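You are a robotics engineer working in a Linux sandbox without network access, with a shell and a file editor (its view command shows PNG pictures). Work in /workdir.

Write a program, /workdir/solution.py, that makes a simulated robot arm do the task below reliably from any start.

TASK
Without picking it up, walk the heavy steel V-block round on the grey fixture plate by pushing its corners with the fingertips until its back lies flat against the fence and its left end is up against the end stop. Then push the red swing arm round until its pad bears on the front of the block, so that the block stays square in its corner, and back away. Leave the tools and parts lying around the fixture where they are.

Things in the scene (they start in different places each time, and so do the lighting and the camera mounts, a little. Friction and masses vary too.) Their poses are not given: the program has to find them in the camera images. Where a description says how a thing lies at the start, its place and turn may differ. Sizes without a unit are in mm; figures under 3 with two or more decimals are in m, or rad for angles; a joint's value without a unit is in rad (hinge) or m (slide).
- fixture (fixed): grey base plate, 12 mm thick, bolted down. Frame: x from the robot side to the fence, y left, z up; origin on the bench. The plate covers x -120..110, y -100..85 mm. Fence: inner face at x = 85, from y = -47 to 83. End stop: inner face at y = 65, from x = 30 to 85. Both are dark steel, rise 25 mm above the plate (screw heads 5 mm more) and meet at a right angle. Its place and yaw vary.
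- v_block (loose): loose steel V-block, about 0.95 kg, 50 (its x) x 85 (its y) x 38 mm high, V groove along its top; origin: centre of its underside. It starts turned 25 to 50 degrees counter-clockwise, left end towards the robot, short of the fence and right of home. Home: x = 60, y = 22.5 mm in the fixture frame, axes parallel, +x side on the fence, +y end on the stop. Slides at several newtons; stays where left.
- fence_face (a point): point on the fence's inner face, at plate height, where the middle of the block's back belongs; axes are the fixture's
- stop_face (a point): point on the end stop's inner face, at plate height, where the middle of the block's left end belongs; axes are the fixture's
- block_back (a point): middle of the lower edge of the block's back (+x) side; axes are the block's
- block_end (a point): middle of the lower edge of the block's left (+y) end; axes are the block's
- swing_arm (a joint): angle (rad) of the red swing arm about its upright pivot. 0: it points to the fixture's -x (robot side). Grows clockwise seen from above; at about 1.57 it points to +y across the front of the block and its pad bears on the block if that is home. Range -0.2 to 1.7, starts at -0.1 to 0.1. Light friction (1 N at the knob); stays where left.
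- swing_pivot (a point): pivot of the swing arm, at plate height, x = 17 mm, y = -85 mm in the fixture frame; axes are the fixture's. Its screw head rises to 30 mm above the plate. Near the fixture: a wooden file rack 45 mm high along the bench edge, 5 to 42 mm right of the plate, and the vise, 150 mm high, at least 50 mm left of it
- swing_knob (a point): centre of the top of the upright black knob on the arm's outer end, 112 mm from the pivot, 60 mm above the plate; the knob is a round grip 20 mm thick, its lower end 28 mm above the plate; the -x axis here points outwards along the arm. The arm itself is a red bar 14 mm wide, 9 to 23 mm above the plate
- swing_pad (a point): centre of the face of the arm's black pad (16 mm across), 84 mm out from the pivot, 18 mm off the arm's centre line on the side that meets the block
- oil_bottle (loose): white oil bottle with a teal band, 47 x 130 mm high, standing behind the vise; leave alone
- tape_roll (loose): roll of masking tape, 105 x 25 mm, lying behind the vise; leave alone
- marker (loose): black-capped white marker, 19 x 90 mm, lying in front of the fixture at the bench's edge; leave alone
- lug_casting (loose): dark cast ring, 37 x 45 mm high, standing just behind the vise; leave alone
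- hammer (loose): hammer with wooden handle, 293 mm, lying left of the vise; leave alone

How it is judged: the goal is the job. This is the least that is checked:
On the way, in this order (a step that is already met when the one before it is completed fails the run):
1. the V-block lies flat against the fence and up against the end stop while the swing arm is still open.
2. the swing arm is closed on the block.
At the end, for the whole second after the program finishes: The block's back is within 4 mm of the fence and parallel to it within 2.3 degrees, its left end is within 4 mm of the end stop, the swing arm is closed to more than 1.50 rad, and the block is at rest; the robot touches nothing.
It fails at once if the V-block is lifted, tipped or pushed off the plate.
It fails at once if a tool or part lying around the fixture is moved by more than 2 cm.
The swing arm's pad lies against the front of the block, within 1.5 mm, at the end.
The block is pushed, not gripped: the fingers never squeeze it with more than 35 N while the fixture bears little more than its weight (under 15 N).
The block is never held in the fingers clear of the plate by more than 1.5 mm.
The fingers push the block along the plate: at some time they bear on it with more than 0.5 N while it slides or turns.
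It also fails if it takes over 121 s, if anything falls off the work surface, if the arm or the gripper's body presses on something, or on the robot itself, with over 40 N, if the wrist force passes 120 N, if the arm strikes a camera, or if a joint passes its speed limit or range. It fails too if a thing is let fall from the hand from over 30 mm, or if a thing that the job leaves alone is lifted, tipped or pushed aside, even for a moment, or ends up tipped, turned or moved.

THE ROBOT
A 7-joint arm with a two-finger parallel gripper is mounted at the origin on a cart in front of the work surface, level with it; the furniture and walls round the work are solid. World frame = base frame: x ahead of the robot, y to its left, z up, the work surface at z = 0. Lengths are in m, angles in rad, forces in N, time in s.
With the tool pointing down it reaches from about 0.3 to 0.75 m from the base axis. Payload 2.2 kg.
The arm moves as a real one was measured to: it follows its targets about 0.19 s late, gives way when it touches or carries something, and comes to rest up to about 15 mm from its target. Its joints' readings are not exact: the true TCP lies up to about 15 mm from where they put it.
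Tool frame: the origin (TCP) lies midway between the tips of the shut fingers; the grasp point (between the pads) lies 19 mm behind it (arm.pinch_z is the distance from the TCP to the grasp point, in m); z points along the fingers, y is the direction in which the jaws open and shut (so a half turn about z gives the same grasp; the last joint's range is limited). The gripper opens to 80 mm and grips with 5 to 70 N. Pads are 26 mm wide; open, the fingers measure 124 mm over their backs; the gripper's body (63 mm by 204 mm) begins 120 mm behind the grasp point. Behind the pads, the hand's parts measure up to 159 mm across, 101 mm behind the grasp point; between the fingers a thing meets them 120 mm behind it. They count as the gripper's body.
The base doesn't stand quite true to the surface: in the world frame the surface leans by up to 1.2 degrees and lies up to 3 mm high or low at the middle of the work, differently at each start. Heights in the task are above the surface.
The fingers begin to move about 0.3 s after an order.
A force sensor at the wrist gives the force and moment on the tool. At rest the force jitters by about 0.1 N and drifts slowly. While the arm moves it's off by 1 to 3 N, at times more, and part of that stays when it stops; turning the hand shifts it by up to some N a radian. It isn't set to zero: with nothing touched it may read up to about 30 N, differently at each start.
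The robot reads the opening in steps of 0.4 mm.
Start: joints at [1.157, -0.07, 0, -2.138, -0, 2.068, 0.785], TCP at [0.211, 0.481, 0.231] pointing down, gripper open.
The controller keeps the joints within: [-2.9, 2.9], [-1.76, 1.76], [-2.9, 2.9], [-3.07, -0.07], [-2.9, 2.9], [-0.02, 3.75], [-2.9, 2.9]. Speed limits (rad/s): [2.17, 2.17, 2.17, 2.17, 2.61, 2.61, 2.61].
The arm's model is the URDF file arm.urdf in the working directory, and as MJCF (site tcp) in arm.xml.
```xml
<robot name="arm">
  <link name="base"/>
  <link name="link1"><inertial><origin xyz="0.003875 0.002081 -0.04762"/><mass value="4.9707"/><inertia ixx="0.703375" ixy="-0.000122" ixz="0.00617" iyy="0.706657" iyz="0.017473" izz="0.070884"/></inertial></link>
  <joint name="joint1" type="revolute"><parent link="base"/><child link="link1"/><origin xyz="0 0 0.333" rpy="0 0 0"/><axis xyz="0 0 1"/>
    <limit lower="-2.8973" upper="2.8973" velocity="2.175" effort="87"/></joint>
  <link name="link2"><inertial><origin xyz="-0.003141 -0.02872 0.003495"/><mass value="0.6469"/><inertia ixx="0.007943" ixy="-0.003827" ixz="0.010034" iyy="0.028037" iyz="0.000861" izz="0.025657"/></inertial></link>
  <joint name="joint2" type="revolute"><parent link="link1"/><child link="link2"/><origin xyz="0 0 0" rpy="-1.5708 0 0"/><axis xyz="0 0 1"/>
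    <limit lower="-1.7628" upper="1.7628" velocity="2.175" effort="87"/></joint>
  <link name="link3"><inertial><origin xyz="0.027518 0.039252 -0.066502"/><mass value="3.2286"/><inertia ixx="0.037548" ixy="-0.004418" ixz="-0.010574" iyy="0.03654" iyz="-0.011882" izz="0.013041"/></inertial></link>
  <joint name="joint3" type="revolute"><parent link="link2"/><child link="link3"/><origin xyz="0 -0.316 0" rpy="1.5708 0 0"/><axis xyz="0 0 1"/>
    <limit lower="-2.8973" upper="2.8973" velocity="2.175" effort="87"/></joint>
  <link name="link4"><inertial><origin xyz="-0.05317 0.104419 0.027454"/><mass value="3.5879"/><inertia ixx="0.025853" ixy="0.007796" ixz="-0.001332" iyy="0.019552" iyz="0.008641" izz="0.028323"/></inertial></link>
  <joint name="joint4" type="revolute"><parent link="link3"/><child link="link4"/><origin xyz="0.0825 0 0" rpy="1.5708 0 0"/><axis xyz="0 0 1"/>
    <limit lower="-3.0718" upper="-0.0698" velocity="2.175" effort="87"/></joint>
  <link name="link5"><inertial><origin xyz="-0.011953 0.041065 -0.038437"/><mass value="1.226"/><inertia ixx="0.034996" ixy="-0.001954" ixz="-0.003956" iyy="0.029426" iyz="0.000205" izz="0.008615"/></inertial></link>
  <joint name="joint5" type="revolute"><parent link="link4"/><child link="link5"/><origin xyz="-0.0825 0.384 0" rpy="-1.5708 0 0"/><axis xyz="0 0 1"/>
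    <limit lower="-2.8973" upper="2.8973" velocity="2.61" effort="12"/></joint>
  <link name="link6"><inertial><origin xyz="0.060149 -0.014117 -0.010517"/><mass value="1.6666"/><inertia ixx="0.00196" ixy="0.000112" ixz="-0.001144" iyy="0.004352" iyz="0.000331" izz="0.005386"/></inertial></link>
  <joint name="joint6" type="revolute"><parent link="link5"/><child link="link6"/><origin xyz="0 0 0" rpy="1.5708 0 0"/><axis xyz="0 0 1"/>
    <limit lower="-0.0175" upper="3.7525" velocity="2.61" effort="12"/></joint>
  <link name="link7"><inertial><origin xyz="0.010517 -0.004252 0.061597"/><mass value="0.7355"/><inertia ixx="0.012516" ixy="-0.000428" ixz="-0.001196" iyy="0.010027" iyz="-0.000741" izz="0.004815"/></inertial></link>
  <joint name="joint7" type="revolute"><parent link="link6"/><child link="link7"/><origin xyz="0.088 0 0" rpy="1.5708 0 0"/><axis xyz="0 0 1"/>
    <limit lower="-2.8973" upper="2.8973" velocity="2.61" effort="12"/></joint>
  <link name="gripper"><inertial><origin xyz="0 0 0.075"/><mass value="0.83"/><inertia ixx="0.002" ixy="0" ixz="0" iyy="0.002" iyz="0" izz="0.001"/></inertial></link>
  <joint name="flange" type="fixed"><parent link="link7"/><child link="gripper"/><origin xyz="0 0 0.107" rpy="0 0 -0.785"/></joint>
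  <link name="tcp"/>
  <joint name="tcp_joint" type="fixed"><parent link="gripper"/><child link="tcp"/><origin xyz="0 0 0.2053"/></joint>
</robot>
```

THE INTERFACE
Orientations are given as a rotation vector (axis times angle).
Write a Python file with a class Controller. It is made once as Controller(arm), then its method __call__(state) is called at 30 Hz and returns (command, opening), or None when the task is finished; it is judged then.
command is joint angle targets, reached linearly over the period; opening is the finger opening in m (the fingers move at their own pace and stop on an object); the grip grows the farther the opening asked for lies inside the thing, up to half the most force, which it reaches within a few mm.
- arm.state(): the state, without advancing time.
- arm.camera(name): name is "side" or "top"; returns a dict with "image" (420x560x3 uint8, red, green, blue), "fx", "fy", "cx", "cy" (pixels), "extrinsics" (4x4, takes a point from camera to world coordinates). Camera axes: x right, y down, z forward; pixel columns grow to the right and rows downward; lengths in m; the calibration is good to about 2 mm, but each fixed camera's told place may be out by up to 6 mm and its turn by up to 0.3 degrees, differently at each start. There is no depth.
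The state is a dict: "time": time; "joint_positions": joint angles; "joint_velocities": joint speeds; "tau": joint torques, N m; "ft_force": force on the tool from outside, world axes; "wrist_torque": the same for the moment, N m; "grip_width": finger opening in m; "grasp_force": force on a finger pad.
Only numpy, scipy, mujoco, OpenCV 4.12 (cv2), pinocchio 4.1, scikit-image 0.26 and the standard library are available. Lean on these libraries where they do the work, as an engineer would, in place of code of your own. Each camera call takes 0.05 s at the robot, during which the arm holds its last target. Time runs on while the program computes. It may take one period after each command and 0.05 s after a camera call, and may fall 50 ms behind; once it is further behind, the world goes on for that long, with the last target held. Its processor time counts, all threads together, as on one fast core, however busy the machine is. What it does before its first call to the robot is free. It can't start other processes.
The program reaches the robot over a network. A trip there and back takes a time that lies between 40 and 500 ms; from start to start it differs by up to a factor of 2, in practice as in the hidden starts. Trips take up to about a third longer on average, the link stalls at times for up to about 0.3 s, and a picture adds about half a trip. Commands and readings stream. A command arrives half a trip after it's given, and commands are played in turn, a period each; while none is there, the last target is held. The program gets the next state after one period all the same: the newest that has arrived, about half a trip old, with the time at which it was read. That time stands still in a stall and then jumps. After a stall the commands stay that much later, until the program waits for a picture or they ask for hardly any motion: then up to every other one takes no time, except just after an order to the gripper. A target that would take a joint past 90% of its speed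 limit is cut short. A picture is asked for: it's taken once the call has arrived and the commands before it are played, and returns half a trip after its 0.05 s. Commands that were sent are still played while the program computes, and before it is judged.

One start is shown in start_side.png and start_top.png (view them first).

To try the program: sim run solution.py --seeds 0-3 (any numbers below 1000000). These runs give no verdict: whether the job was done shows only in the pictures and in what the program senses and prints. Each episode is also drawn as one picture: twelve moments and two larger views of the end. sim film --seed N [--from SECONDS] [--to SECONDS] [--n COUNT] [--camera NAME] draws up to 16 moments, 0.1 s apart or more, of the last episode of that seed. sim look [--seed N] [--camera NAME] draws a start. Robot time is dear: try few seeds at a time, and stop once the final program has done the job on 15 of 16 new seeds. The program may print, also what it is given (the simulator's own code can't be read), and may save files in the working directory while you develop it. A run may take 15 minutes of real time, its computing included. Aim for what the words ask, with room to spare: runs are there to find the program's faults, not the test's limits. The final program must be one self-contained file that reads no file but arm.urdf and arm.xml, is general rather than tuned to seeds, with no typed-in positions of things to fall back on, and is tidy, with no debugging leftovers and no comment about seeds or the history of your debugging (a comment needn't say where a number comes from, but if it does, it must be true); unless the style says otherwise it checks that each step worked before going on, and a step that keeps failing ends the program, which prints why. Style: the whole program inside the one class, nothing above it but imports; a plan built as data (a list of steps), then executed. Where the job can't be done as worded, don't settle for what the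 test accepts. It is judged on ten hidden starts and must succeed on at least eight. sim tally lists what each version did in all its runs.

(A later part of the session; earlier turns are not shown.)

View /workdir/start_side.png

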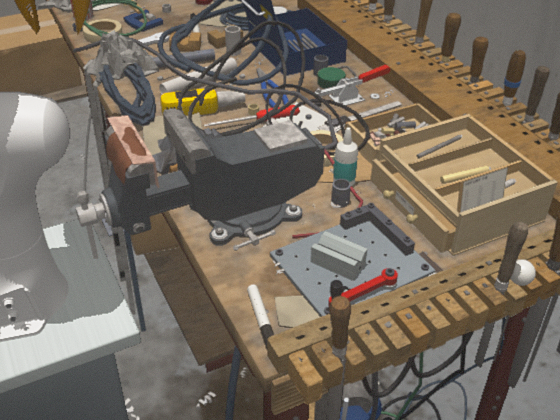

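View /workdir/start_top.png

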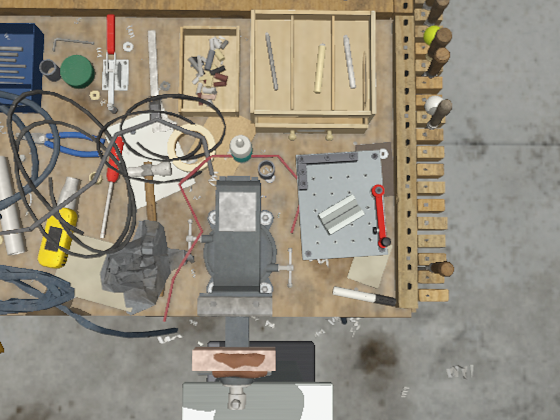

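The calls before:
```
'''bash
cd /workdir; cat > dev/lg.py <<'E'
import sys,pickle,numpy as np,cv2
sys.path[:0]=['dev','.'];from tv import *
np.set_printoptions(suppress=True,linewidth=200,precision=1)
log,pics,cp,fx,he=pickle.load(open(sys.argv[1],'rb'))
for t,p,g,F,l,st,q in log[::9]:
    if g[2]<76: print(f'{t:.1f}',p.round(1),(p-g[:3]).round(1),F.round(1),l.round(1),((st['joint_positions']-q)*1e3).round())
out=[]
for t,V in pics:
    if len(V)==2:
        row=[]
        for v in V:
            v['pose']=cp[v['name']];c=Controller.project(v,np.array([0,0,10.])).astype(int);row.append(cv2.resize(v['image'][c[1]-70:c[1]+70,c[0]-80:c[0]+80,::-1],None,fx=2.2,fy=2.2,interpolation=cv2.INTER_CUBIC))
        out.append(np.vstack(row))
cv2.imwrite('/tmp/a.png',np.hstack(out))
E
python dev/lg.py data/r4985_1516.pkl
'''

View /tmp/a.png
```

```text
4.8 [-94.9 -23.  115.5] [-4.9 -3.  40.5] [-0.2  0.2 -1.6] [-0.2 -1.2 -0.1  0.7  0.2  0.3 -0. ] [  -2.  -95.   -8.   26.   -9. -127.    0.]
5.1 [-94.2 -22.3  72.9] [-4.2 -2.3 -2.1] [ 0.1 -0.2 -1.1] [-0.  -0.9  0.2  0.2  0.3  0.2 -0. ] [-2.  3. -5. -2. -6. -4.  0.]
5.4 [-92.4 -21.6  70.7] [-2.4 -1.6 19.7] [-0.  -0.1 -0.2] [-0.  -1.6  0.2  0.5  0.3  0.2 -0. ] [ -3. -51.  -3.   8.  -4. -64.   1.]
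5.7 [-91.4 -21.3  69. ] [-1.4 -1.3 43. ] [ 0.  -0.   0.7] [-0.  -1.5  0.2  0.5  0.3  0.2 -0. ] [  -3. -116.   -2.    8.   -4. -123.    2.]
6.0 [-93.4 -18.8  32.6] [-3.4  1.2  6.6] [-0.4  0.1 -0.7] [-0.2 -1.4  0.1  0.4  0.3  0.2  0. ] [  1. -28.  -2. -13.  -1. -13.   2.]
6.3 [-94.2 -18.2  23.8] [-4.2  1.8 -2.2] [-0.1 -0.1 -0.2] [-0.4 -1.3  0.   0.6  0.3  0.2  0. ] [  2.  -3.  -2. -13.  -1.   7.   2.]
6.6 [-94.  -18.3  23.9] [-4.   1.7 -2.1] [-0. -0.  0.] [-0.6 -1.7 -0.1  1.1  0.3  0.2  0. ] [  2.  -3.  -2. -13.  -1.   8.   2.]
6.9 [-93.3 -18.5  24.2] [-3.3  1.5 -1.8] [-0.1 -0.  -0.2] [-0.7 -2.  -0.1  1.4  0.3  0.2  0. ] [  2.  -3.  -2. -12.  -1.   8.   2.]
7.2 [-92.  -19.1  25. ] [-2.   0.9  1.1] [-0.  -0.2 -0.1] [-0.9 -2.2 -0.2  1.5  0.3  0.1  0. ] [ 2. -9. -2. -9. -1.  2.  2.]
7.5 [-91.5 -19.3  25.4] [-1.5  0.7  6.3] [-0.  -0.1 -0.1] [-1.1 -2.2 -0.3  1.5  0.3  0.1  0. ] [  2. -23.  -2.  -8.  -1. -12.   2.]
7.8 [-91.5 -19.3  25.3] [-1.5  0.7 11.1] [-0.  -0.2 -0.1] [-1.2 -1.7 -0.4  1.3  0.3  0.1  0. ] [  2. -37.  -2.  -8.  -1. -25.   2.]
8.1 [-92.1 -19.1  23.2] [-2.1  0.9 13.8] [ 0.1 -0.1  0.2] [-1.4 -1.3 -0.5  1.1  0.3  0.2  0.1] [  2. -45.  -2.  -8.  -1. -36.   3.]
8.4 [-92.5 -19.   15.5] [-2.5  1.  10.8] [ 0.  -0.3  0.1] [-1.5 -1.1 -0.6  1.   0.3  0.3  0.1] [  1. -37.  -2.  -9.  -2. -29.   3.]
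8.7 [-92.6 -19.1   8.6] [-2.6  0.9  8.7] [ 0.2  0.  -0. ] [-1.6 -1.  -0.6  1.   0.3  0.3  0. ] [  1. -31.  -2.  -9.  -2. -22.   3.]
9.0 [-92.7 -19.2   3.5] [-2.7  0.8  8.4] [ 0.2 -0.1 -0. ] [-1.7 -1.  -0.7  1.   0.3  0.3  0. ] [  1. -31.  -2. -10.  -2. -21.   4.]
9.3 [-92.4 -19.3   2.1] [-2.4  0.7  8.6] [-2.3  0.9  5.6] [-1.8 -1.1 -0.7  0.8  0.3  0.2  0. ] [  1. -31.  -2. -10.  -2. -20.   4.]
10.1 [-92.2 -19.4   2. ] [-2.2  0.6  8.5] [-3.3  1.3  7.8] [-2.  -1.  -0.8  0.7  0.3  0.3  0. ] [  1. -31.  -2. -10.  -2. -19.   4.]
10.4 [-95.2 -18.9   0. ] [-2.2  0.6  6.5] [-3.7  1.5  7.9] [-2.1 -1.1 -0.8  0.6  0.3  0.3  0. ] [  1. -25.  -2. -10.  -1. -13.   4.]
10.7 [-95.2 -18.9   0. ] [ -2.2   0.6 -33.5] [-3.8  1.8  7.8] [-2.2 -0.9 -0.8  0.5  0.3  0.5 -0. ] [  2.  90.  -2.  -9.   2. 100.   1.]
11.0 [-92.5 -21.    7.4] [  0.5  -1.5 -65.7] [ 0.1  0.  -0.6] [-2.  -1.1 -0.7  0.7  0.4  0.2 -0.1] [  1. 173.  -2. -23.   4. 207.  -0.]
11.3 [-88.2 -24.9  58.7] [ -8.7  -9.3 -16.3] [ 0.2  0.  -0. ] [-1.6 -0.7 -0.4  0.3  0.3 -0.1 -0.2] [-28.  16.  -2. -44.  16.  81. -64.]
11.6 [-89.1 -24.3  82.7] [-59.5 -23.4   7.7] [-0.5 -0.1  0.5] [-1.3 -1.4 -0.1  0.5  0.1 -0.2 -0.1] [-105. -158.   -2. -184.   57.   57. -283.]
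11.9 [-60.3 -13.2  76.4] [-81.5 -27.1   1.4] [-0.4 -0.2 -0.5] [-0.9 -1.1 -0.   0.3 -0.3 -0.3 -0. ] [-121. -198.    1. -275.   62.  111. -334.]
12.2 [-0.7  8.9 77.3] [-38.8 -10.    2.3] [-0.  -0.1  0.1] [-0.7 -1.1  0.1  0.4 -0.4 -0.3  0. ] [ -50. -107.    5. -152.   24.   69. -145.]
12.5 [36.2 20.7 75.8] [-2.   1.9  0.8] [ 0.9  0.2 -0. ] [-0.6 -1.3  0.1  0.6 -0.4 -0.2  0. ] [ -4. -12.   5. -16.   4.  11. -10.]
12.8 [38.9 21.6 73.5] [ 0.8  2.8 -1.5] [ 0.1 -0.2 -0.1] [-1.  -1.6 -0.4  0.5 -0.4 -0.2  0. ] [0. 4. 5. 1. 0. 1. 5.]
13.1 [38.7 21.6 73.4] [ 0.5  2.7 -1.6] [ 0.1 -0.1 -0.1] [-1.4 -1.9 -0.8  0.4 -0.4 -0.2  0. ] [ 0.  4.  5.  1. -1.  0.  5.]
13.4 [38.2 20.1 73.4] [0.1 1.3 2.7] [ 0.1 -0.   0.1] [-1.6 -2.3 -1.1  0.2 -0.4 -0.3 -0. ] [  0.  -4.   2.   3.  -0. -10.   4.]
13.7 [37.9 18.8 73.4] [-0.3 -0.  18.6] [0.2 0.1 0.1] [-1.7 -2.3 -1.1 -0.  -0.4 -0.3 -0. ] [  1. -33.   0.   9.   2. -45.   1.]
14.0 [31.2 19.7 64.8] [-6.9  0.9 26.4] [-0.1  0.1  0.3] [-1.8 -1.7 -1.2  0.3 -0.4  0.  -0. ] [  1. -62.  -1.  -8.   4. -62.  -3.]
14.3 [30.2 19.6 51. ] [-8.   0.7 29.1] [-0.1  0.1  0.2] [-1.8 -1.4 -1.2  0.3 -0.4  0.1  0. ] [  1. -73.  -1. -17.   5. -63.  -5.]
14.6 [32.  17.9 30.4] [-6.1 -0.9 15.4] [ 0.  -0.1  0.2] [-1.6 -1.2 -1.   0.5 -0.4  0.2  0. ] [ -2. -43.  -1. -16.   2. -30.  -3.]
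14.9 [32.3 17.4 15.4] [-5.9 -1.4  0.4] [-0.2 -0.1 -0.1] [-1.4 -1.1 -0.9  0.6 -0.4  0.2  0. ] [ -3. -11.  -1. -16.  -2.   2.   0.]
15.2 [32.7 17.4 14.1] [-5.4 -1.4 -0.9] [-0.  -0.1  0.1] [-1.4 -1.2 -0.8  0.8 -0.4  0.2  0. ] [ -3.  -8.  -1. -16.  -2.   7.   1.]
15.5 [32.8 17.4 14.1] [-5.4 -1.4 -0.9] [ 0.  -0.   0.2] [-1.2 -1.4 -0.7  1.2 -0.4  0.2  0. ] [ -3.  -8.  -1. -16.  -2.   7.   1.]
15.8 [32.9 17.4 14.2] [-5.2 -1.5 -0.8] [ 0.1 -0.   0.1] [-1.  -1.6 -0.5  1.5 -0.4  0.2  0. ] [ -3.  -8.  -1. -16.  -2.   7.   1.]
16.1 [34.1 17.1 14.9] [-3.7 -1.4 -0.1] [-0.1  0.1 -0.2] [-0.8 -1.6 -0.3  1.6 -0.4  0.2  0. ] [ -3.  -8.  -1. -13.  -2.   7.   2.]
16.4 [35.1 16.8 15.5] [1.8 2.6 0.5] [-0.1  0.1 -0. ] [-0.6 -1.5 -0.2  1.6 -0.4  0.1  0. ] [ 7.  0. -1.  1. -1.  1. 10.]
16.7 [35.1 16.1 15.7] [6.2 7.8 0.7] [-0.2  0.2 -0. ] [-0.5 -1.  -0.1  1.4 -0.4 -0.   0.1] [ 18.   5.  -1.   9.  -3.  -0. -15.]
17.0 [34.2 10.4 16.7] [8.9 8.7 1.7] [-0.1  0.5 -0.1] [-0.4 -1.1 -0.   0.7 -0.4 -0.1 -0.1] [ 22.   5.  -1.  12.  -8.   2. -72.]
17.3 [31.9  4.3 16.5] [10.8  8.8  1.5] [ 1.1  1.  -0.1] [-0.5 -1.   0.   0.4 -0.4 -0.  -0. ] [ 25.   8.  -1.  15. -12.   4. -74.]
17.6 [26.6 -3.1 16.4] [9.1 6.1 1.4] [1.3 1.  0.1] [-0.5 -1.1  0.1  0.2 -0.1 -0.   0. ] [ 20.   6.  -1.  12. -16.   5. -68.]
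17.9 [ 19.8 -10.4  16.3] [ 2.5 -0.9  1.3] [1.1 0.9 0.2] [-0.5 -1.1  0.1  0.2  0.1 -0.   0. ] [  4.  -1.  -1.   1. -16.   5. -15.]
18.2 [ 16.  -13.4  16.2] [-1.3 -3.9  1.2] [1.6 0.  0.1] [-0.5 -1.2  0.1  0.2  0.3 -0.1  0. ] [ -4.  -5.  -1.  -5. -13.   5.   5.]
18.5 [ 15.6 -12.7  15.9] [-1.7 -3.2  0.9] [1.8 0.1 0.1] [-0.4 -1.3  0.2  0.3  0.3 -0.1 -0. ] [-4. -5. -1. -7. -8.  5.  5.]
18.8 [ 15.3 -12.3  15.7] [-1.9 -2.7  0.7] [ 1.7  0.2 -0. ] [-0.3 -1.3  0.3  0.3  0.4 -0.1 -0. ] [-4. -5. -1. -7. -5.  5.  5.]
19.1 [ 14.9 -11.2  15.4] [-2.4 -1.6  0.4] [ 1.6  0.2 -0. ] [-0.2 -1.3  0.4  0.3  0.4 -0.2 -0.1] [-4. -6.  0. -9. -3.  5.  5.]
19.4 [ 14.6 -10.5  15.4] [-2.6 -1.   0.4] [1.5 0.  0. ] [-0.1 -1.3  0.3  0.3  0.4 -0.2 -0.1] [-4. -6.  1. -9. -3.  3.  5.]
19.7 [ 14.5 -10.2  15.4] [-4.2 -1.8  0.4] [ 1.6  0.  -0.1] [-0.1 -1.3  0.3  0.4  0.4 -0.2 -0.1] [ -6.  -9.   1. -13.  -3.   4.   2.]
20.0 [14.4 -9.9 15.4] [-6.2 -3.   0.4] [1.4 0.1 0.1] [-0.1 -1.5  0.3  0.3  0.4 -0.2 -0.2] [-10. -12.   2. -18.  -3.   6.  -1.]
20.3 [14.5 -5.7 15.9] [ -6.2   1.3 -29.1] [-0.   0.1 -0.2] [-0.4 -1.3 -0.   0.3  0.4 -0.2 -0.1] [ -4.  49.   2. -19.  -7.  60.   6.]
20.6 [14.4 -4.9 19.5] [ -6.3   2.1 -55.5] [ 0.1  0.1 -1. ] [-0.5 -1.1 -0.2  0.3  0.4 -0.3  0. ] [ -3.  99.   2. -28. -11. 116.  12.]
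23.9 [-106.6   -9.8   90.5] [-22.7  -8.7  15.5] [0.3 0.7 0.4] [-0.2 -1.  -0.9  0.6  0.4  0.3  0. ] [-35. -79.   0. -32. -35. -61. -48.]
24.2 [-83.1   0.8  69.9] [ 0.8  1.9 -5.1] [ 0.6  0.6 -0.5] [-0.2 -1.2 -0.9  0.5  0.5  0.3  0. ] [ 5. 17.  0.  4. -1.  6.  4.]
24.6 [-82.3  -0.9  70.4] [ 1.5  0.1 -4.6] [ 0.   0.1 -0. ] [-0.6 -2.  -1.   0.4  0.4  0.2 -0. ] [ 5. 18. -3.  7. -1.  6.  4.]
24.9 [-82.1  -1.3  71. ] [ 1.7 -0.2 -4. ] [ 0.   0.2 -0.2] [-0.9 -2.5 -1.1  0.2  0.4  0.2 -0. ] [ 5. 16. -4.  7. -1.  6.  4.]
25.1 [-80.5  -2.2  74.1] [ 3.3 -1.1 -0.9] [ 0.1  0.4 -0.1] [-1.1 -2.7 -1.1 -0.2  0.4 -0.  -0. ] [ 5.  9. -5.  7. -1.  6.  4.]
25.4 [-79.9  -2.5  75.7] [ 3.9 -1.5  3.8] [-0.1 -0.1  0.1] [-1.4 -2.9 -1.2 -0.7  0.4 -0.2 -0.1] [ 5. -2. -5.  8. -2. -3.  6.]
25.7 [-81.8  -1.8  75.5] [ 2.  -0.7 18.8] [ 0.  -0.4  0.3] [-1.6 -2.9 -1.3 -0.8  0.4 -0.3 -0.1] [  3. -47.  -5.   9. -10. -49.  13.]
26.0 [-90.7   1.8  67.9] [-6.8  2.8 27.8] [-0.  -0.2 -0.1] [-1.8 -2.3 -1.3 -0.   0.4  0.1 -0. ] [  0. -92.  -5. -10. -17. -86.  16.]
26.3 [-93.9   2.   54.6] [-10.1   3.1  31. ] [-0.  -0.2  0.4] [-1.7 -1.6 -1.2  0.2  0.4  0.2 -0. ] [  -3. -115.   -5.  -29.  -20.  -86.   15.]
26.7 [-93.1  -0.5  33.5] [-9.2  0.6 18.5] [-0.1 -0.1  0.3] [-1.6 -1.3 -1.   0.7  0.4  0.3 -0. ] [ -5. -76.  -5. -29. -16. -46.  10.]
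26.9 [-93.7  -1.9  18.2] [-9.9 -0.9  3.2] [-0.  -0.2 -0. ] [-1.3 -1.2 -0.7  1.2  0.4  0.3 -0. ] [ -5. -29.  -5. -28.  -6.  -2.  -0.]
27.3 [-89.9  -3.8  15.5] [-6.1 -2.7  0.5] [-0.3 -0.2 -0.1] [-1.  -1.  -0.4  1.3  0.4  0.2 -0. ] [ -5. -13.  -5. -16.  -4.   5.  -2.]
27.6 [-87.9  -4.4  16.3] [-4.1 -3.3  1.3] [-0.3 -0.2 -0.1] [-0.8 -0.9 -0.1  1.3  0.4  0.1 -0. ] [ -5. -11.  -5. -12.  -3.   5.  -2.]
27.9 [-86.9  -3.2  15.9] [-3.1 -2.2  0.9] [-0.3 -0.5  0.1] [-0.7 -0.9  0.   1.4  0.4  0.   0. ] [ -3.  -9.  -3. -10.  -2.   5.  -2.]
28.1 [-86.3  -2.5  15.8] [-2.7 -1.5  0.8] [-0. -0.  0.] [-0.7 -0.9  0.1  1.4  0.4 -0.   0. ] [ -3.  -8.  -2. -10.  -1.   5.  -3.]
28.4 [-86.   -2.1  15.7] [-7.6 -3.3  0.7] [0.  0.  0.1] [-0.6 -1.   0.2  1.4  0.4 -0.1  0.1] [-11. -17.  -2. -22.   2.   9. -14.]
28.8 [-79.8  -2.6  16.8] [-7.7 -7.6  1.8] [0.  0.1 0. ] [-0.5 -0.9  0.3  0.7  0.4 -0.2 -0. ] [-20. -18.  -1. -21.   9.  10. -59.]
29.1 [-72.5   1.7  16.2] [-6.1 -8.   1.2] [ 0.  -0.2  0.1] [-0.5 -1.   0.3  0.4  0.3 -0.2  0. ] [ -23.   -9.   -0.   -7.   21.   -6. -129.]
29.4 [-70.7   7.4  15.5] [-10.4  -6.8   0.5] [-0.6 -0.7  0.4] [-0.4 -1.   0.3  0.3 -0.  -0.3  0. ] [ -25.  -15.   -0.  -16.   33.   -8. -146.]
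29.6 [-66.9  12.7  15.6] [-13.   -5.3   0.6] [-1.  -0.3  0.2] [-0.4 -1.1  0.3  0.3 -0.2 -0.2  0. ] [ -23.  -21.   -0.  -24.   32.   -8. -148.]
29.9 [-61.4  17.2  15.7] [-14.1  -4.3   0.7] [-1.1 -0.4  0.6] [-0.4 -1.1  0.3  0.3 -0.3 -0.1  0. ] [ -20.  -25.   -0.  -29.   25.   -7. -137.]
30.2 [-54.7  21.   15.8] [-13.9  -3.3   0.8] [-1.6 -0.2  0.6] [-0.4 -1.1  0.2  0.4 -0.3  0.   0. ] [ -17.  -26.   -0.  -31.   21.   -4. -123.]
30.6 [-47.1  24.1  15.9] [-8.  -0.7  0.9] [-1.4 -0.3  0.2] [-0.5 -1.1  0.2  0.3 -0.4  0.1  0. ] [ -7. -17.  -0. -19.   7.  -3. -43.]
30.8 [-41.9  25.6  15.9] [-2.8  0.8  0.9] [-1.3  0.3  0.8] [-0.5 -1.2  0.2  0.4 -0.4  0.1  0. ] [ 0. -8. -0. -7. -1. -3.  2.]
31.1 [-41.7  25.6  15.9] [-2.6  0.8  0.9] [-1.5  0.5  0.9] [-0.5 -1.2  0.3  0.3 -0.3  0.2  0. ] [ 0. -8. -0. -7. -1. -3.  3.]
31.4 [-41.7  25.6  15.9] [-2.6  0.8  0.9] [-1.6  0.5  0.8] [-0.6 -1.2  0.2  0.2 -0.3  0.2  0. ] [ 0. -8. -0. -7. -1. -3.  3.]
31.8 [-41.7  25.6  15.9] [-2.6  0.8  0.9] [-1.5  0.5  0.8] [-0.7 -1.2  0.2  0.2 -0.3  0.2 -0. ] [ 0. -8. -0. -7. -1. -3.  3.]
32.0 [-41.7  25.6  15.9] [-2.6  0.8  0.9] [-1.5  0.5  0.8] [-0.8 -1.2  0.1  0.2 -0.4  0.3 -0. ] [ 0. -8. -0. -7. -1. -3.  3.]
32.4 [-41.7  25.6  15.9] [-2.1  0.8  0.9] [-1.5  0.5  0.8] [-0.9 -1.2 -0.   0.2 -0.4  0.3 -0. ] [ 0. -7. -0. -5. -1. -3.  3.]
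32.6 [-41.7  25.6  15.9] [5.4 0.1 0.9] [-1.6  0.5  0.9] [-1.  -1.2 -0.2  0.2 -0.4  0.3 -0. ] [  3.   9.  -0.  19.  -3. -11.   8.]
32.9 [-43.   25.5  16. ] [ 5.7 -0.  -1. ] [0.2 0.1 0.2] [-1.1 -1.1 -0.3  0.2 -0.4  0.3  0. ] [ 4. 14. -0. 15. -2.  1.  8.]
33.2 [-49.4  22.3  16.5] [ -0.7  -3.2 -39.8] [0.  0.1 0.1] [-0.8 -1.1 -0.1  0.2 -0.3  0.4 -0. ] [ -3. 106.  -0. -10.  11. 122. -11.]
33.6 [-49.3  22.5  31.6] [ -0.6  -3.1 -43.4] [ 0.2 -0.4 -0.4] [-0.6 -1.1 -0.1  0.3 -0.3  0.2 -0.1] [ -2. 110.  -0. -18.   8. 135. -10.]
36.6 [-93.8  -8.1  91.7] [-39.  -12.2  16.7] [-0.4 -0.3  0.4] [-0.4 -1.2 -0.3  0.6  0.1  0.2  0. ] [ -52. -108.   -0.  -60.  -26.  -80.  -70.]
36.9 [-56.6   5.4  72.4] [-1.8  1.3 -2.6] [0.4 0.5 0. ] [-0.3 -1.3 -0.1  0.5  0.3  0.3  0. ] [  3.   5.  -0.   1. -11.  -4.   6.]
37.2 [-54.2   5.8  71.7] [ 0.6  1.7 -3.3] [0.4 0.2 0.1] [-0.5 -1.5 -0.2  0.6  0.4  0.3 -0. ] [ 5. 11. -0.  5. -5.  0.  8.]
37.5 [-53.9   5.8  71.8] [ 0.9  1.7 -3.2] [0.2 0.1 0.4] [-0.9 -2.2 -0.6  0.6  0.4  0.4 -0. ] [ 5. 11. -0.  5. -3.  1.  8.]
37.8 [-53.7   5.8  71.8] [ 1.1  1.7 -3.2] [0.1 0.1 0.2] [-1.2 -2.8 -0.8  0.5  0.4  0.4 -0. ] [ 5. 11. -0.  5. -2.  2.  8.]
38.1 [-53.    5.4  73.3] [ 1.8  1.3 -1.1] [-0. -0. -0.] [-1.6 -3.  -1.1  0.2  0.4  0.3 -0.1] [ 5.  7. -1.  5. -2. -0.  8.]
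38.4 [-52.3   4.3  75.2] [ 2.5  0.2 13. ] [-0.  -0.  -0.2] [-1.9 -3.  -1.2 -0.3  0.4  0.2 -0.1] [  4. -27.  -2.  10.  -4. -35.  10.]
38.7 [-54.6   4.4  73.5] [ 0.2  0.3 27.8] [ 0.3 -0.2  0.4] [-2.  -2.8 -1.3 -0.   0.4  0.3 -0.1] [  2. -71.  -3.   9.  -8. -78.  14.]
39.0 [-63.    6.6  59.9] [-8.2  2.5 30.7] [-0.4 -0.   0.3] [-2.1 -1.9 -1.2  0.2  0.4  0.3 -0.1] [   0. -105.   -3.  -25.   -8.  -76.    7.]
39.3 [-62.6   5.6  43.4] [-7.9  1.5 27.3] [0.3 0.2 0.2] [-2.1 -1.5 -1.1  0.6  0.4  0.4 -0. ] [ -1. -96.  -3. -28.  -8. -64.   3.]
39.6 [-63.1   4.9  23.2] [-8.3  0.8  8.2] [0.1 0.  0. ] [-2.  -1.3 -1.   1.1  0.4  0.4 -0. ] [ -1. -42.  -3. -28.  -4. -12.   0.]
39.9 [-62.3   4.2  14.6] [-7.5  0.1 -0.4] [-0.3 -0.1 -0.3] [-2.  -1.1 -0.9  1.2  0.4  0.3 -0. ] [ -1. -14.  -3. -23.  -2.   8.  -1.]
40.2 [-58.7   2.9  16.4] [-3.9 -1.2  1.4] [-0.1 -0.1  0.1] [-1.9 -1.  -0.8  1.4  0.4  0.2 -0. ] [ -1. -13.  -3. -16.  -2.   8.  -1.]
40.5 [-57.7   2.5  16.1] [-2.9 -1.6  1.1] [-0.1 -0.1 -0.1] [-1.8 -1.  -0.7  1.4  0.4  0.1  0. ] [ -1. -10.  -3. -12.  -2.   8.  -1.]
40.8 [-57.1   2.3  15.8] [-2.4 -1.8  0.8] [-0.2  0.   0. ] [-1.7 -1.  -0.5  1.4  0.4 -0.   0. ] [ -1.  -8.  -3. -10.  -2.   8.  -1.]
41.0 [-56.9   2.3  15.8] [-5.5 -1.5  0.8] [0.  0.  0.1] [-1.6 -1.  -0.4  1.5  0.4 -0.1  0. ] [ -3. -14.  -3. -20.  -1.  11.  -3.]
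41.4 [-53.4   1.   16.5] [-9.4 -2.2  1.5] [-0.  -0.1 -0. ] [-1.5 -1.  -0.2  1.   0.4 -0.2 -0. ] [ -7. -25.  -3. -36.   1.  19.  -7.]
41.7 [-46.1  -0.9  16.8] [-9.6 -3.7  1.8] [ 0. -0. -0.] [-1.2 -1.   0.1  0.6  0.4 -0.2 -0. ] [-11. -22.  -3. -27.   1.   6.   0.]
41.9 [-43.5  -0.2  15.6] [-14.5  -2.6   0.6] [-1.1 -0.2  0.5] [-0.9 -1.1  0.2  0.5  0.3 -0.1  0.1] [-15. -28.  -0. -38.   1.   6.   6.]
42.3 [-38.1   0.6  15.4] [-16.6  -1.4   0.4] [-1.7 -0.3  0.1] [-0.6 -1.1  0.3  0.4  0.2 -0.1  0. ] [-15. -32.   1. -44.   2.   6.   6.]
42.6 [-29.    1.6  15.5] [-15.   -0.1   0.5] [-1.4 -0.2  0.3] [-0.5 -1.1  0.3  0.4  0.1 -0.2 -0. ] [-11. -31.   1. -44.   2.  10.   9.]
42.9 [-19.8   2.   15.7] [-13.3   0.7   0.7] [-1.4 -0.2 -0. ] [-0.5 -1.1  0.2  0.4  0.  -0.1 -0. ] [ -8. -29.   1. -42.   2.  12.   8.]
43.2 [-12.9   2.   15.8] [-13.8   1.    0.8] [-1.3  0.   0.2] [-0.5 -1.1  0.2  0.4 -0.  -0.2 -0. ] [ -8. -31.   1. -45.   2.  13.   9.]
43.5 [-4.3  1.6 15.9] [-12.8   1.1   0.9] [-1.5 -0.2  0. ] [-0.5 -1.1  0.1  0.4 -0.1 -0.1 -0. ] [ -7. -29.   1. -43.   2.  13.   8.]
43.8 [ 3.1  1.2 16. ] [-12.9   1.    1. ] [-1.6 -0.   0.1] [-0.5 -1.1  0.1  0.4 -0.1 -0.2 -0. ] [ -7. -30.   1. -44.   3.  14.   8.]
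44.1 [10.9  0.8 16.1] [-12.6   0.9   1.1] [-1.5  0.  -0. ] [-0.5 -1.   0.   0.3 -0.2 -0.2 -0. ] [ -7. -29.   1. -43.   3.  14.   5.]
44.4 [18.4  0.3 16.2] [-9.6  0.4  1.2] [-1.4  0.1  0.1] [-0.5 -1.  -0.   0.3 -0.3 -0.2 -0. ] [ -6. -23.   1. -33.   4.  10.  -3.]
44.6 [23.   0.1 16. ] [-5.   0.2  1. ] [-2.5 -0.2  0.8] [-0.5 -1.1 -0.1  0.4 -0.3 -0.1 -0. ] [ -4. -12.   1. -14.   1.  -0.  -3.]
45.0 [22.9  0.  15.9] [-5.1  0.1  0.9] [-2.6 -0.1  0.6] [-0.6 -1.  -0.3  0.4 -0.3 -0.1  0. ] [ -4. -10.   1. -11.  -1.  -5.  -3.]
45.3 [23.   0.  15.9] [-5.   0.1  0.9] [-3.1  0.   0.9] [-0.6 -1.  -0.4  0.4 -0.3 -0.1  0.1] [ -4. -10.   1. -11.  -1.  -5.  -3.]
45.6 [23.  0. 16.] [-5.   0.1  1. ] [-3.4  0.   1. ] [-0.6 -1.  -0.4  0.4 -0.3 -0.1  0.1] [ -4. -10.   1. -11.  -1.  -5.  -3.]
45.9 [23.1 -0.  16. ] [-4.9  0.1  1. ] [-3.9  0.1  1.2] [-0.7 -1.  -0.6  0.4 -0.3 -0.1  0.1] [ -4. -10.   1. -11.  -1.  -5.  -3.]
46.2 [23.1 -0.  16. ] [-4.9  0.1  1. ] [-4.3 -0.   1.4] [-0.7 -1.  -0.7  0.4 -0.3 -0.1  0.2] [ -4. -10.   1. -10.  -1.  -5.  -3.]
46.5 [23.2 -0.1 16. ] [-0.7  0.   1. ] [-4.6 -0.   1.5] [-0.7 -1.  -0.8  0.4 -0.3 -0.   0.2] [ -2.  -1.   1.   4.  -2. -11.   0.]
46.8 [22.6  0.1 15.5] [6.3 0.1 0.5] [-1.5 -0.1  0.7] [-0.7 -0.7 -1.1  0.3 -0.3 -0.2  0.3] [  2.  15.   1.  29.  -4. -21.   7.]
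47.1 [17.5 -0.1 14.1] [  1.4  -0.1 -14.9] [ 0.3  0.1 -0. ] [-0.6 -1.1 -1.   0.4 -0.2  0.1  0.3] [ 0. 40.  1. 10. -1. 25.  5.]
47.4 [16.  -1.  16.2] [ -0.1  -1.  -54.8] [ 0.1  0.3 -0.5] [-0.5 -1.3 -0.9  0.4 -0.1  0.4  0.2] [ -0. 123.   1.  -7.   7. 128.  -3.]
51.3 [ -9.6 -52.6  86.5] [-59.4   9.4  11.1] [-0.2  0.1 -0.5] [-0.4 -1.  -0.7  0.5  0.2 -0.  -0.1] [ -13. -193.   -3. -259.  -26.  105.  469.]
51.6 [ 41.2 -61.8  77.8] [-10.8   0.5   2.8] [ 0.5  0.6 -0. ] [-0.4 -1.1 -0.5  0.6  0.3 -0.1 -0.1] [ -0. -43.  -3. -62.  -4.  37.  86.]
51.9 [ 53.2 -63.8  71.7] [ 1.2 -1.5 -3.3] [ 0.6  0.2 -0. ] [-0.5 -1.4 -0.5  0.7  0.4 -0.1 -0. ] [ 2.  8. -3.  3.  0.  8.  0.]
52.2 [ 52.4 -63.4  71.7] [ 0.4 -1.  -3.3] [0.2 0.3 0. ] [-0.7 -2.2 -0.5  0.7  0.3 -0.1 -0. ] [ 2.  8. -3.  3.  0.  4. -1.]
52.5 [ 52.2 -63.2  71.7] [ 0.2 -0.9 -3.3] [0.1 0.4 0. ] [-0.8 -2.7 -0.5  0.6  0.3 -0.2  0. ] [ 2.  8. -3.  4.  0.  2. -1.]
52.8 [ 52.1 -63.2  72.1] [ 0.2 -0.8 -2.9] [0. 0. 0.] [-1.  -3.2 -0.5  0.6  0.3 -0.2  0. ] [ 2.  8. -3.  4.  0.  1. -1.]
53.1 [ 52.1 -63.1  74.2] [ 0.2 -0.7  8.4] [-0.1  0.1 -0.1] [-1.4 -3.4 -0.7  0.3  0.3 -0.2  0. ] [  2. -12.  -3.   8.  -2. -22.   2.]
53.4 [ 51.3 -62.7  74.3] [-0.6 -0.3 25. ] [ 0.2 -0.1  0.1] [-1.6 -3.1 -0.8  0.2  0.3 -0.3  0. ] [  1. -42.  -3.  12.  -5. -57.   5.]
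53.7 [ 43.  -59.5  62.8] [-8.9  2.8 30. ] [-0.  -0.2  0.1] [-1.8 -2.2 -0.9  0.5  0.3  0.1  0. ] [  0. -70.  -3. -15.  -7. -66.   9.]
54.0 [ 43.1 -60.3  46.9] [-8.8  2.1 29.1] [-0.1 -0.3  0.3] [-1.8 -1.6 -0.8  0.5  0.3  0.2 -0. ] [ -1. -72.  -3. -23.  -7. -56.   9.]
54.3 [ 44.3 -61.7  26.9] [-7.6  0.7 11.9] [ 0.1 -0.1  0.1] [-1.7 -1.3 -0.6  0.8  0.3  0.3 -0. ] [ -1. -38.  -3. -23.  -3. -20.   4.]
54.6 [ 44.3 -62.3  14. ] [-7.6  0.  -1. ] [ 0.   0.1 -0.2] [-1.6 -1.1 -0.4  1.1  0.3  0.3 -0. ] [ -1. -12.  -3. -23.  -1.   6.  -0.]
54.9 [ 45.6 -62.9  14.9] [-6.3 -0.5 -0.1] [-0.1  0.1  0.1] [-1.5 -1.3 -0.2  1.5  0.3  0.3 -0. ] [ -1. -12.  -3. -20.  -1.   7.  -0.]
55.2 [ 47.3 -63.5  16.1] [-4.7 -1.2  1.1] [-0.   0.1 -0. ] [-1.4 -1.1  0.   1.7  0.3  0.2 -0. ] [ -1. -12.  -3. -17.  -1.   7.  -0.]
55.5 [ 48.5 -63.6  16.2] [-3.4 -1.3  1.2] [-0.2  0.1 -0. ] [-1.4 -1.1  0.1  1.8  0.3  0.1 -0. ] [ -1. -10.  -3. -14.  -1.   7.  -0.]
55.8 [ 49.5 -63.4  15.7] [-2.4 -3.   0.7] [ 0. -0.  0.] [-1.5 -1.   0.1  1.8  0.3 -0.  -0. ] [-4. -6. -2. -8. -1.  5. -3.]
56.1 [ 50.  -63.1  15.5] [-2.1 -9.9  0.5] [ 0.1 -0.1  0. ] [-1.4 -0.9  0.1  1.9  0.3 -0.1 -0. ] [-15.   2.  -1.   4.  -2.   0. -13.]
56.4 [ 51.8 -58.6  15.6] [ -1.5 -12.8   0.6] [ 0.2 -0.2 -0. ] [-1.1 -0.9  0.1  1.5  0.3 -0.2 -0. ] [-27.   6.   6.  11.  -2.  -4. -18.]
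56.7 [ 54.3 -52.1  15.6] [ -0.4 -13.7   0.6] [-0.1 -0.9  0. ] [-0.8 -1.   0.1  1.   0.3 -0.2  0. ] [-30.   9.   7.  16.  -2.  -7. -19.]
57.0 [ 55.3 -46.   15.3] [ -0.9 -14.9   0.3] [-0.3 -2.   0.5] [-0.7 -1.2 -0.2  0.7  0.2 -0.2  0. ] [-32.  10.   7.  18.  -3. -10. -20.]
57.3 [ 55.3 -36.   15.3] [-1.7 -9.   0.3] [ 0.1 -1.6 -0.1] [-0.7 -1.4 -0.5  0.6  0.1 -0.   0. ] [-23.   6.   7.  12.  -3. -11. -12.]
57.6 [ 55.2 -32.2  15.4] [-1.8 -5.2  0.4] [ 0.3 -4.1 -0.3] [-0.5 -1.4 -0.7  0.5  0.   0.1  0. ] [-14.   1.   5.   4.  -3.  -7.  -3.]
57.9 [ 55.2 -32.2  15.4] [-1.8 -5.2  0.4] [ 0.4 -4.8 -0.6] [-0.5 -1.5 -1.   0.5 -0.1  0.3  0. ] [-13.  -0.   4.   1.  -3.  -3.  -3.]
58.2 [ 55.2 -32.   15.5] [-1.8 -5.   0.5] [ 0.5 -5.6 -0.8] [-0.6 -1.5 -1.2  0.5 -0.1  0.3  0. ] [-8. -2.  0. -2. -3.  2. -2.]
58.5 [ 55.2 -32.   15.5] [-1.8 -5.   0.5] [ 0.7 -6.3 -1. ] [-0.6 -1.5 -1.3  0.5 -0.2  0.3  0. ] [-6. -3. -2. -4. -3.  4. -1.]
58.8 [ 55.2 -31.9  15.5] [-1.8 -4.9  0.5] [ 0.8 -6.9 -1.3] [-0.6 -1.5 -1.3  0.5 -0.2  0.3  0. ] [-5. -3. -3. -4. -3.  4. -1.]
59.1 [ 55.2 -31.8  15.5] [-1.8 -4.8  0.5] [ 0.9 -7.5 -1.4] [-0.6 -1.5 -1.3  0.5 -0.2  0.3  0. ] [-5. -3. -3. -4. -3.  4. -1.]
59.4 [ 55.2 -31.8  15.5] [-1.2 -0.7  0.5] [ 1.1 -8.2 -1.5] [-0.6 -1.5 -1.3  0.5 -0.3  0.3  0. ] [ 2. -5. -3. -8. -3.  6.  6.]
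59.7 [ 55.3 -32.5  15.7] [0.  6.2 0.7] [ 0.2 -2.3 -0.7] [-0.9 -1.7 -1.7  0.5 -0.4  0.4  0. ] [ 16.  -9.  -4. -15.  -2.  11.  18.]
60.0 [ 54.9 -37.   16.5] [ -0.3   1.8 -12.5] [ 0.1  0.3 -0.1] [-0.8 -1.6 -1.3  0.5 -0.2  0.1  0. ] [  9.  18.  -4. -13.   1.  39.   4.]
60.3 [ 53.5 -39.6  17.8] [ -1.7  -0.8 -53.2] [ 0.1  0.2 -0.8] [-0.7 -1.4 -0.9  0.5 -0.  -0.1 -0.1] [  6.  92.  -4. -24.  11. 120. -11.]
64.1 [-124.1  -58.3   99. ] [-26.6  52.2  23.1] [0.4 0.  0.5] [-0.3 -1.1  0.1  0.7 -0.4  0.2 -0. ] [  71. -192.   -4. -157.   -7.  -27.  476.]
64.4 [-104.5 -103.3   78.5] [-8.1  9.5  3.5] [ 1.  -0.7 -0.3] [-0.4 -1.3 -0.   0.9 -0.4  0.5 -0. ] [ 13. -38.  -4. -37.  -7.  -2. 109.]
64.7 [ -98.5 -117.1   71.4] [-2.1 -4.2 -3.6] [ 0.3  0.  -0.1] [-0.6 -1.4 -0.1  0.9 -0.3  0.5 -0. ] [-4. 12. -4.  6. -7.  2.  1.]
65.0 [ -98.  -116.3   71.4] [-1.6 -3.5 -3.6] [0.1 0.1 0.1] [-0.3 -2.1  0.1  0.6 -0.1  0.4 -0. ] [-4. 12. -2.  6. -7.  2.  1.]
65.2 [ -97.8 -116.2   71.5] [-1.4 -3.4 -3.5] [0.  0.1 0.1] [-0.2 -2.7  0.1  0.5 -0.   0.3 -0. ] [-4. 12. -1.  6. -7.  2.  1.]
65.6 [ -96.7 -116.4   73.4] [-0.3 -3.6 -1.6] [ 0.1  0.1 -0.2] [-0.1 -2.9  0.2  0.1  0.1  0.2  0. ] [-4.  8. -1.  6. -7.  2.  1.]
65.8 [ -96.  -116.8   75.1] [ 0.4 -4.   7.4] [0.2 0.1 0.1] [-0.  -3.1  0.2 -0.2  0.2  0.1  0. ] [ -4. -11.  -0.   9.  -7. -18.   1.]
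66.2 [ -96.8 -116.1   74.6] [-0.4 -3.2 23.5] [0.1 0.2 0.3] [ 0.  -3.   0.2 -0.2  0.3  0.2  0. ] [ -5. -50.  -0.  13.  -8. -61.   2.]
66.4 [-103.1 -111.2   65.9] [-6.7  1.6 24.8] [0.1 0.4 0.2] [ 0.1 -2.2  0.2  0.2  0.3  0.3  0. ] [ -5. -73.   0. -13.  -5. -60.   2.]
66.7 [-104.9 -109.6   51. ] [-8.5  3.2 10. ] [-0.1 -0.   0.5] [ 0.2 -1.6  0.2  0.5  0.3  0.3  0. ] [ -5. -46.   1. -30.  -2. -15.   2.]
67.0 [-104.9 -109.8   42.2] [-8.5  3.1  1.2] [ 0.2 -0.   0.1] [ 0.2 -1.4  0.2  1.1  0.3  0.4 -0. ] [ -5. -24.   1. -30.  -2.   6.   2.]
67.4 [-103.5 -110.7   42.4] [-7.1  2.1  1.4] [-0.1  0.   0.4] [ 0.3 -1.2  0.1  1.6  0.3  0.3 -0. ] [ -5. -22.   1. -26.  -2.   8.   2.]
67.5 [-102.6 -111.3   42.5] [-6.2  1.5  1.5] [ 0.1 -0.2  0.1] [ 0.3 -1.2  0.1  1.7  0.3  0.3 -0. ] [ -5. -20.   1. -24.  -2.   8.   1.]
68.0 [ -99.7 -113.2   41.6] [-3.3 -0.5  0.6] [-0.1  0.   0. ] [ 0.4 -1.1  0.1  1.8  0.3  0.2 -0. ] [ -5. -10.   1. -13.  -2.   8.   1.]
68.3 [ -99.2 -113.5   41.6] [-3.  -5.7  0.6] [-0.   0.1  0.1] [ 0.5 -1.1  0.1  1.8  0.3  0.1 -0. ] [-14.  -2.   1.  -3.  -2.   5.  -8.]
68.5 [ -98.3 -112.8   41.6] [ -2.  -12.4   0.6] [-0.1 -0.2  0. ] [ 0.  -0.6 -0.   1.8  0.3  0.  -0.2] [-25.   8.   1.  12.  -1.   1. -44.]
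68.8 [ -93.  -105.    41.7] [  4.  -12.1   0.7] [ 0.1 -0.   0.3] [-0.4 -0.8 -0.5  1.3  0.3 -0.1 -0.1] [ -18.   19.    1.   28.    1.   -4. -107.]
69.1 [ -91.7 -101.1   41.3] [  5.6 -15.7   0.3] [ 0.5 -1.3  0.7] [-0.5 -1.  -0.6  0.9  0.3 -0.1 -0. ] [ -23.   28.    1.   40.    1.   -8. -142.]
69.5 [-95.  -93.8  41.7] [  2.1 -15.9   0.7] [ 0.5 -1.1  0. ] [-0.6 -1.2 -0.8  0.7  0.3 -0.   0. ] [ -28.   22.    1.   33.    2.  -11. -133.]
69.8 [-98.4 -83.9  41.9] [ -2.1 -13.4   0.9] [ 0.2 -1.   0.2] [-0.6 -1.2 -0.9  0.6  0.2  0.1  0. ] [ -29.   12.    1.   22.    2.  -14. -134.]
70.1 [-98.6 -75.2  42.2] [ -3.4 -12.2   1.2] [ 1.  -1.4 -0.4] [-0.6 -1.1 -0.9  0.5  0.2  0.2  0. ] [ -28.    7.    1.   15.    2.  -13. -131.]
70.4 [-97.6 -67.6  42.3] [ -4.2 -11.9   1.3] [ 1.1 -1.6 -0.3] [-0.6 -1.1 -0.9  0.5  0.1  0.3  0. ] [ -29.    3.    1.    9.    2.   -9. -130.]
70.7 [-96.3 -60.5  42.3] [ -5.  -11.9   1.3] [ 1.  -1.6 -0.4] [-0.6 -1.1 -1.   0.5  0.1  0.4  0. ] [ -30.   -0.    1.    4.    3.   -5. -133.]
71.0 [-94.5 -53.2  42.3] [ -5.7 -11.7   1.3] [ 1.1 -1.6 -0.2] [-0.6 -1.1 -1.   0.5  0.   0.3  0. ] [ -30.   -3.    1.   -0.    3.   -2. -134.]
71.2 [-92.3 -46.3  42.3] [ -6.7 -11.6   1.3] [ 0.8 -1.8 -0. ] [-0.6 -1.  -1.1  0.4 -0.   0.4  0. ] [ -31.   -6.    1.   -4.    4.   -1. -137.]
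71.5 [-89.6 -39.3  42.4] [ -7.5 -11.2   1.4] [ 0.9 -2.  -0.1] [-0.6 -1.  -1.2  0.4 -0.1  0.3  0. ] [ -31.   -9.    1.   -8.    4.    0. -137.]
71.8 [-87.1 -33.7  42.4] [ -8.9 -12.    1.4] [ 0.7 -1.8 -0.1] [-0.6 -1.  -1.2  0.3 -0.1  0.3  0. ] [ -34.  -12.    1.  -12.    5.    1. -153.]
72.2 [-83.3 -25.2  42.3] [-9.5 -9.6  1.3] [ 0.3 -1.8 -0.2] [-0.6 -1.1 -1.2 -0.  -0.2  0.3  0. ] [ -29.  -16.    1.  -17.    5.    2. -136.]
72.5 [-80.8 -19.3  42. ] [-11.7  -9.5   1. ] [ 0.1 -1.9  0.5] [-0.6 -1.2 -1.3  0.1 -0.3  0.3  0. ] [ -31.  -20.    1.  -24.    5.    4. -145.]
72.8 [-77.5 -13.1  41.6] [-13.6  -8.8   0.6] [ 0.1 -1.6  0.2] [-0.6 -1.2 -1.3  0.4 -0.4  0.4  0. ] [ -30.  -24.    1.  -31.    5.    7. -148.]
73.1 [-72.7  -7.2  41.5] [-14.2  -8.    0.5] [-0.3 -1.6  0.3] [-0.6 -1.1 -1.4  0.4 -0.4  0.3  0. ] [ -28.  -27.    1.  -36.    3.   10. -144.]
73.3 [-67.8  -2.5  41.3] [-15.   -8.1   0.3] [-0.7 -1.1  0.4] [-0.7 -1.1 -1.4  0.4 -0.4  0.1  0. ] [ -29.  -29.    1.  -40.    2.   14. -155.]
73.6 [-61.7   2.6  41. ] [-15.1  -7.3   0. ] [-0.9 -0.7  0.5] [-0.7 -1.1 -1.4  0.5 -0.4 -0.   0. ] [ -26.  -30.    1.  -43.    2.   16. -153.]
73.9 [-55.3   7.4  40.9] [-15.   -6.5  -0.1] [-1.2 -0.8 -0.1] [-0.7 -1.  -1.4  0.4 -0.4 -0.1  0. ] [ -24.  -30.    1.  -42.    1.   14. -144.]
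74.3 [-48.5  12.   41.1] [-14.8  -5.5   0.1] [-0.8 -0.4  0. ] [-0.6 -1.  -1.3  0.4 -0.4 -0.2  0. ] [ -21.  -29.    1.  -41.    0.   11. -134.]
74.6 [-42.1  15.5  41.2] [-15.3  -5.1   0.2] [-1.2 -0.5 -0. ] [-0.6 -1.1 -1.3  0.4 -0.4 -0.2  0. ] [ -20.  -31.    1.  -43.    0.   11. -134.]
74.8 [-36.6  18.1  41.4] [-16.8  -5.2   0.4] [-1.1 -0.4 -0.1] [-0.7 -1.1 -1.4  0.5 -0.4 -0.2  0. ] [ -21.  -35.    1.  -48.    0.   12. -147.]
75.1 [-29.   21.7  41.5] [-16.3  -3.7   0.5] [-1.1 -0.2 -0.5] [-0.7 -1.1 -1.4  0.5 -0.4 -0.2  0. ] [ -17.  -35.    1.  -49.    0.   12. -137.]
75.5 [-21.3  24.6  41.7] [-16.   -2.5   0.7] [-1.1  0.2 -0.2] [-0.6 -1.1 -1.4  0.5 -0.4 -0.2  0. ] [ -14.  -36.    1.  -49.    0.   12. -128.]
75.7 [-15.2  26.5  41.8] [-15.1  -1.5   0.8] [-1.1  0.3 -0.1] [-0.7 -1.1 -1.4  0.5 -0.4 -0.1  0. ] [ -12.  -34.    1.  -47.    0.   12. -117.]
76.1 [-6.4 28.7 42. ] [-6.4  0.6  1. ] [-1.2  0.6  0. ] [-0.7 -1.1 -1.4  0.4 -0.4 -0.2  0. ] [ -3. -17.   1. -21.   0.   3. -33.]
76.4 [-3.6 29.1 41.9] [-3.7  1.1  0.9] [-1.6  0.7  0.4] [-0.6 -1.2 -1.4  0.6 -0.4 -0.1  0. ] [-0. -9.  0. -9. -1. -4.  1.]
76.7 [-3.6 29.1 41.9] [-3.7  1.   0.9] [-1.6  1.1  0.3] [-0.6 -1.3 -1.4  0.6 -0.3 -0.1  0. ] [-0. -9.  0. -9. -1. -4.  2.]
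76.9 [-3.6 29.1 41.9] [-3.7  1.   0.9] [-1.6  1.3  0.3] [-0.6 -1.2 -1.4  0.6 -0.3 -0.   0. ] [-0. -9.  0. -9. -1. -4.  2.]
77.3 [-3.6 29.  41.9] [-3.6  1.   0.9] [-1.7  1.5  0.4] [-0.7 -1.2 -1.4  0.6 -0.3  0.   0. ] [-0. -9.  0. -9. -1. -4.  2.]
77.5 [-3.6 29.  41.9] [-3.6  0.9  0.9] [-1.9  1.7  0.4] [-0.7 -1.2 -1.4  0.6 -0.3  0.   0. ] [-0. -9.  0. -9. -1. -4.  2.]
77.8 [-3.6 29.  41.9] [-0.5  0.5  0.9] [-2.   1.9  0.4] [-0.7 -1.2 -1.4  0.6 -0.3  0.1  0. ] [ 1. -2.  0.  2. -1. -7.  3.]
78.2 [-3.9 29.  41.7] [ 6.5 -0.4  0.7] [-1.3  1.4  0.6] [-0.6 -1.  -1.3  0.5 -0.3 -0.1  0.1] [  3.  16.   0.  27.  -1. -16.   5.]
78.4 [-8.7 26.4 42.1] [ 1.8 -3.  -8.9] [-0.1 -0.4 -0.2] [-0.8 -1.1 -1.3  0.4 -0.3  0.2  0. ] [ 3. 26. -6.  6. -2. 20.  5.]
78.8 [-10.6  26.5  43.4] [  0.   -2.8 -31.6] [ 0.2 -0.5 -0.3] [-1.  -1.3 -1.3  0.3 -0.4  0.3 -0. ] [  3.  69.  -7. -11.  -2.  82.   5.]
```

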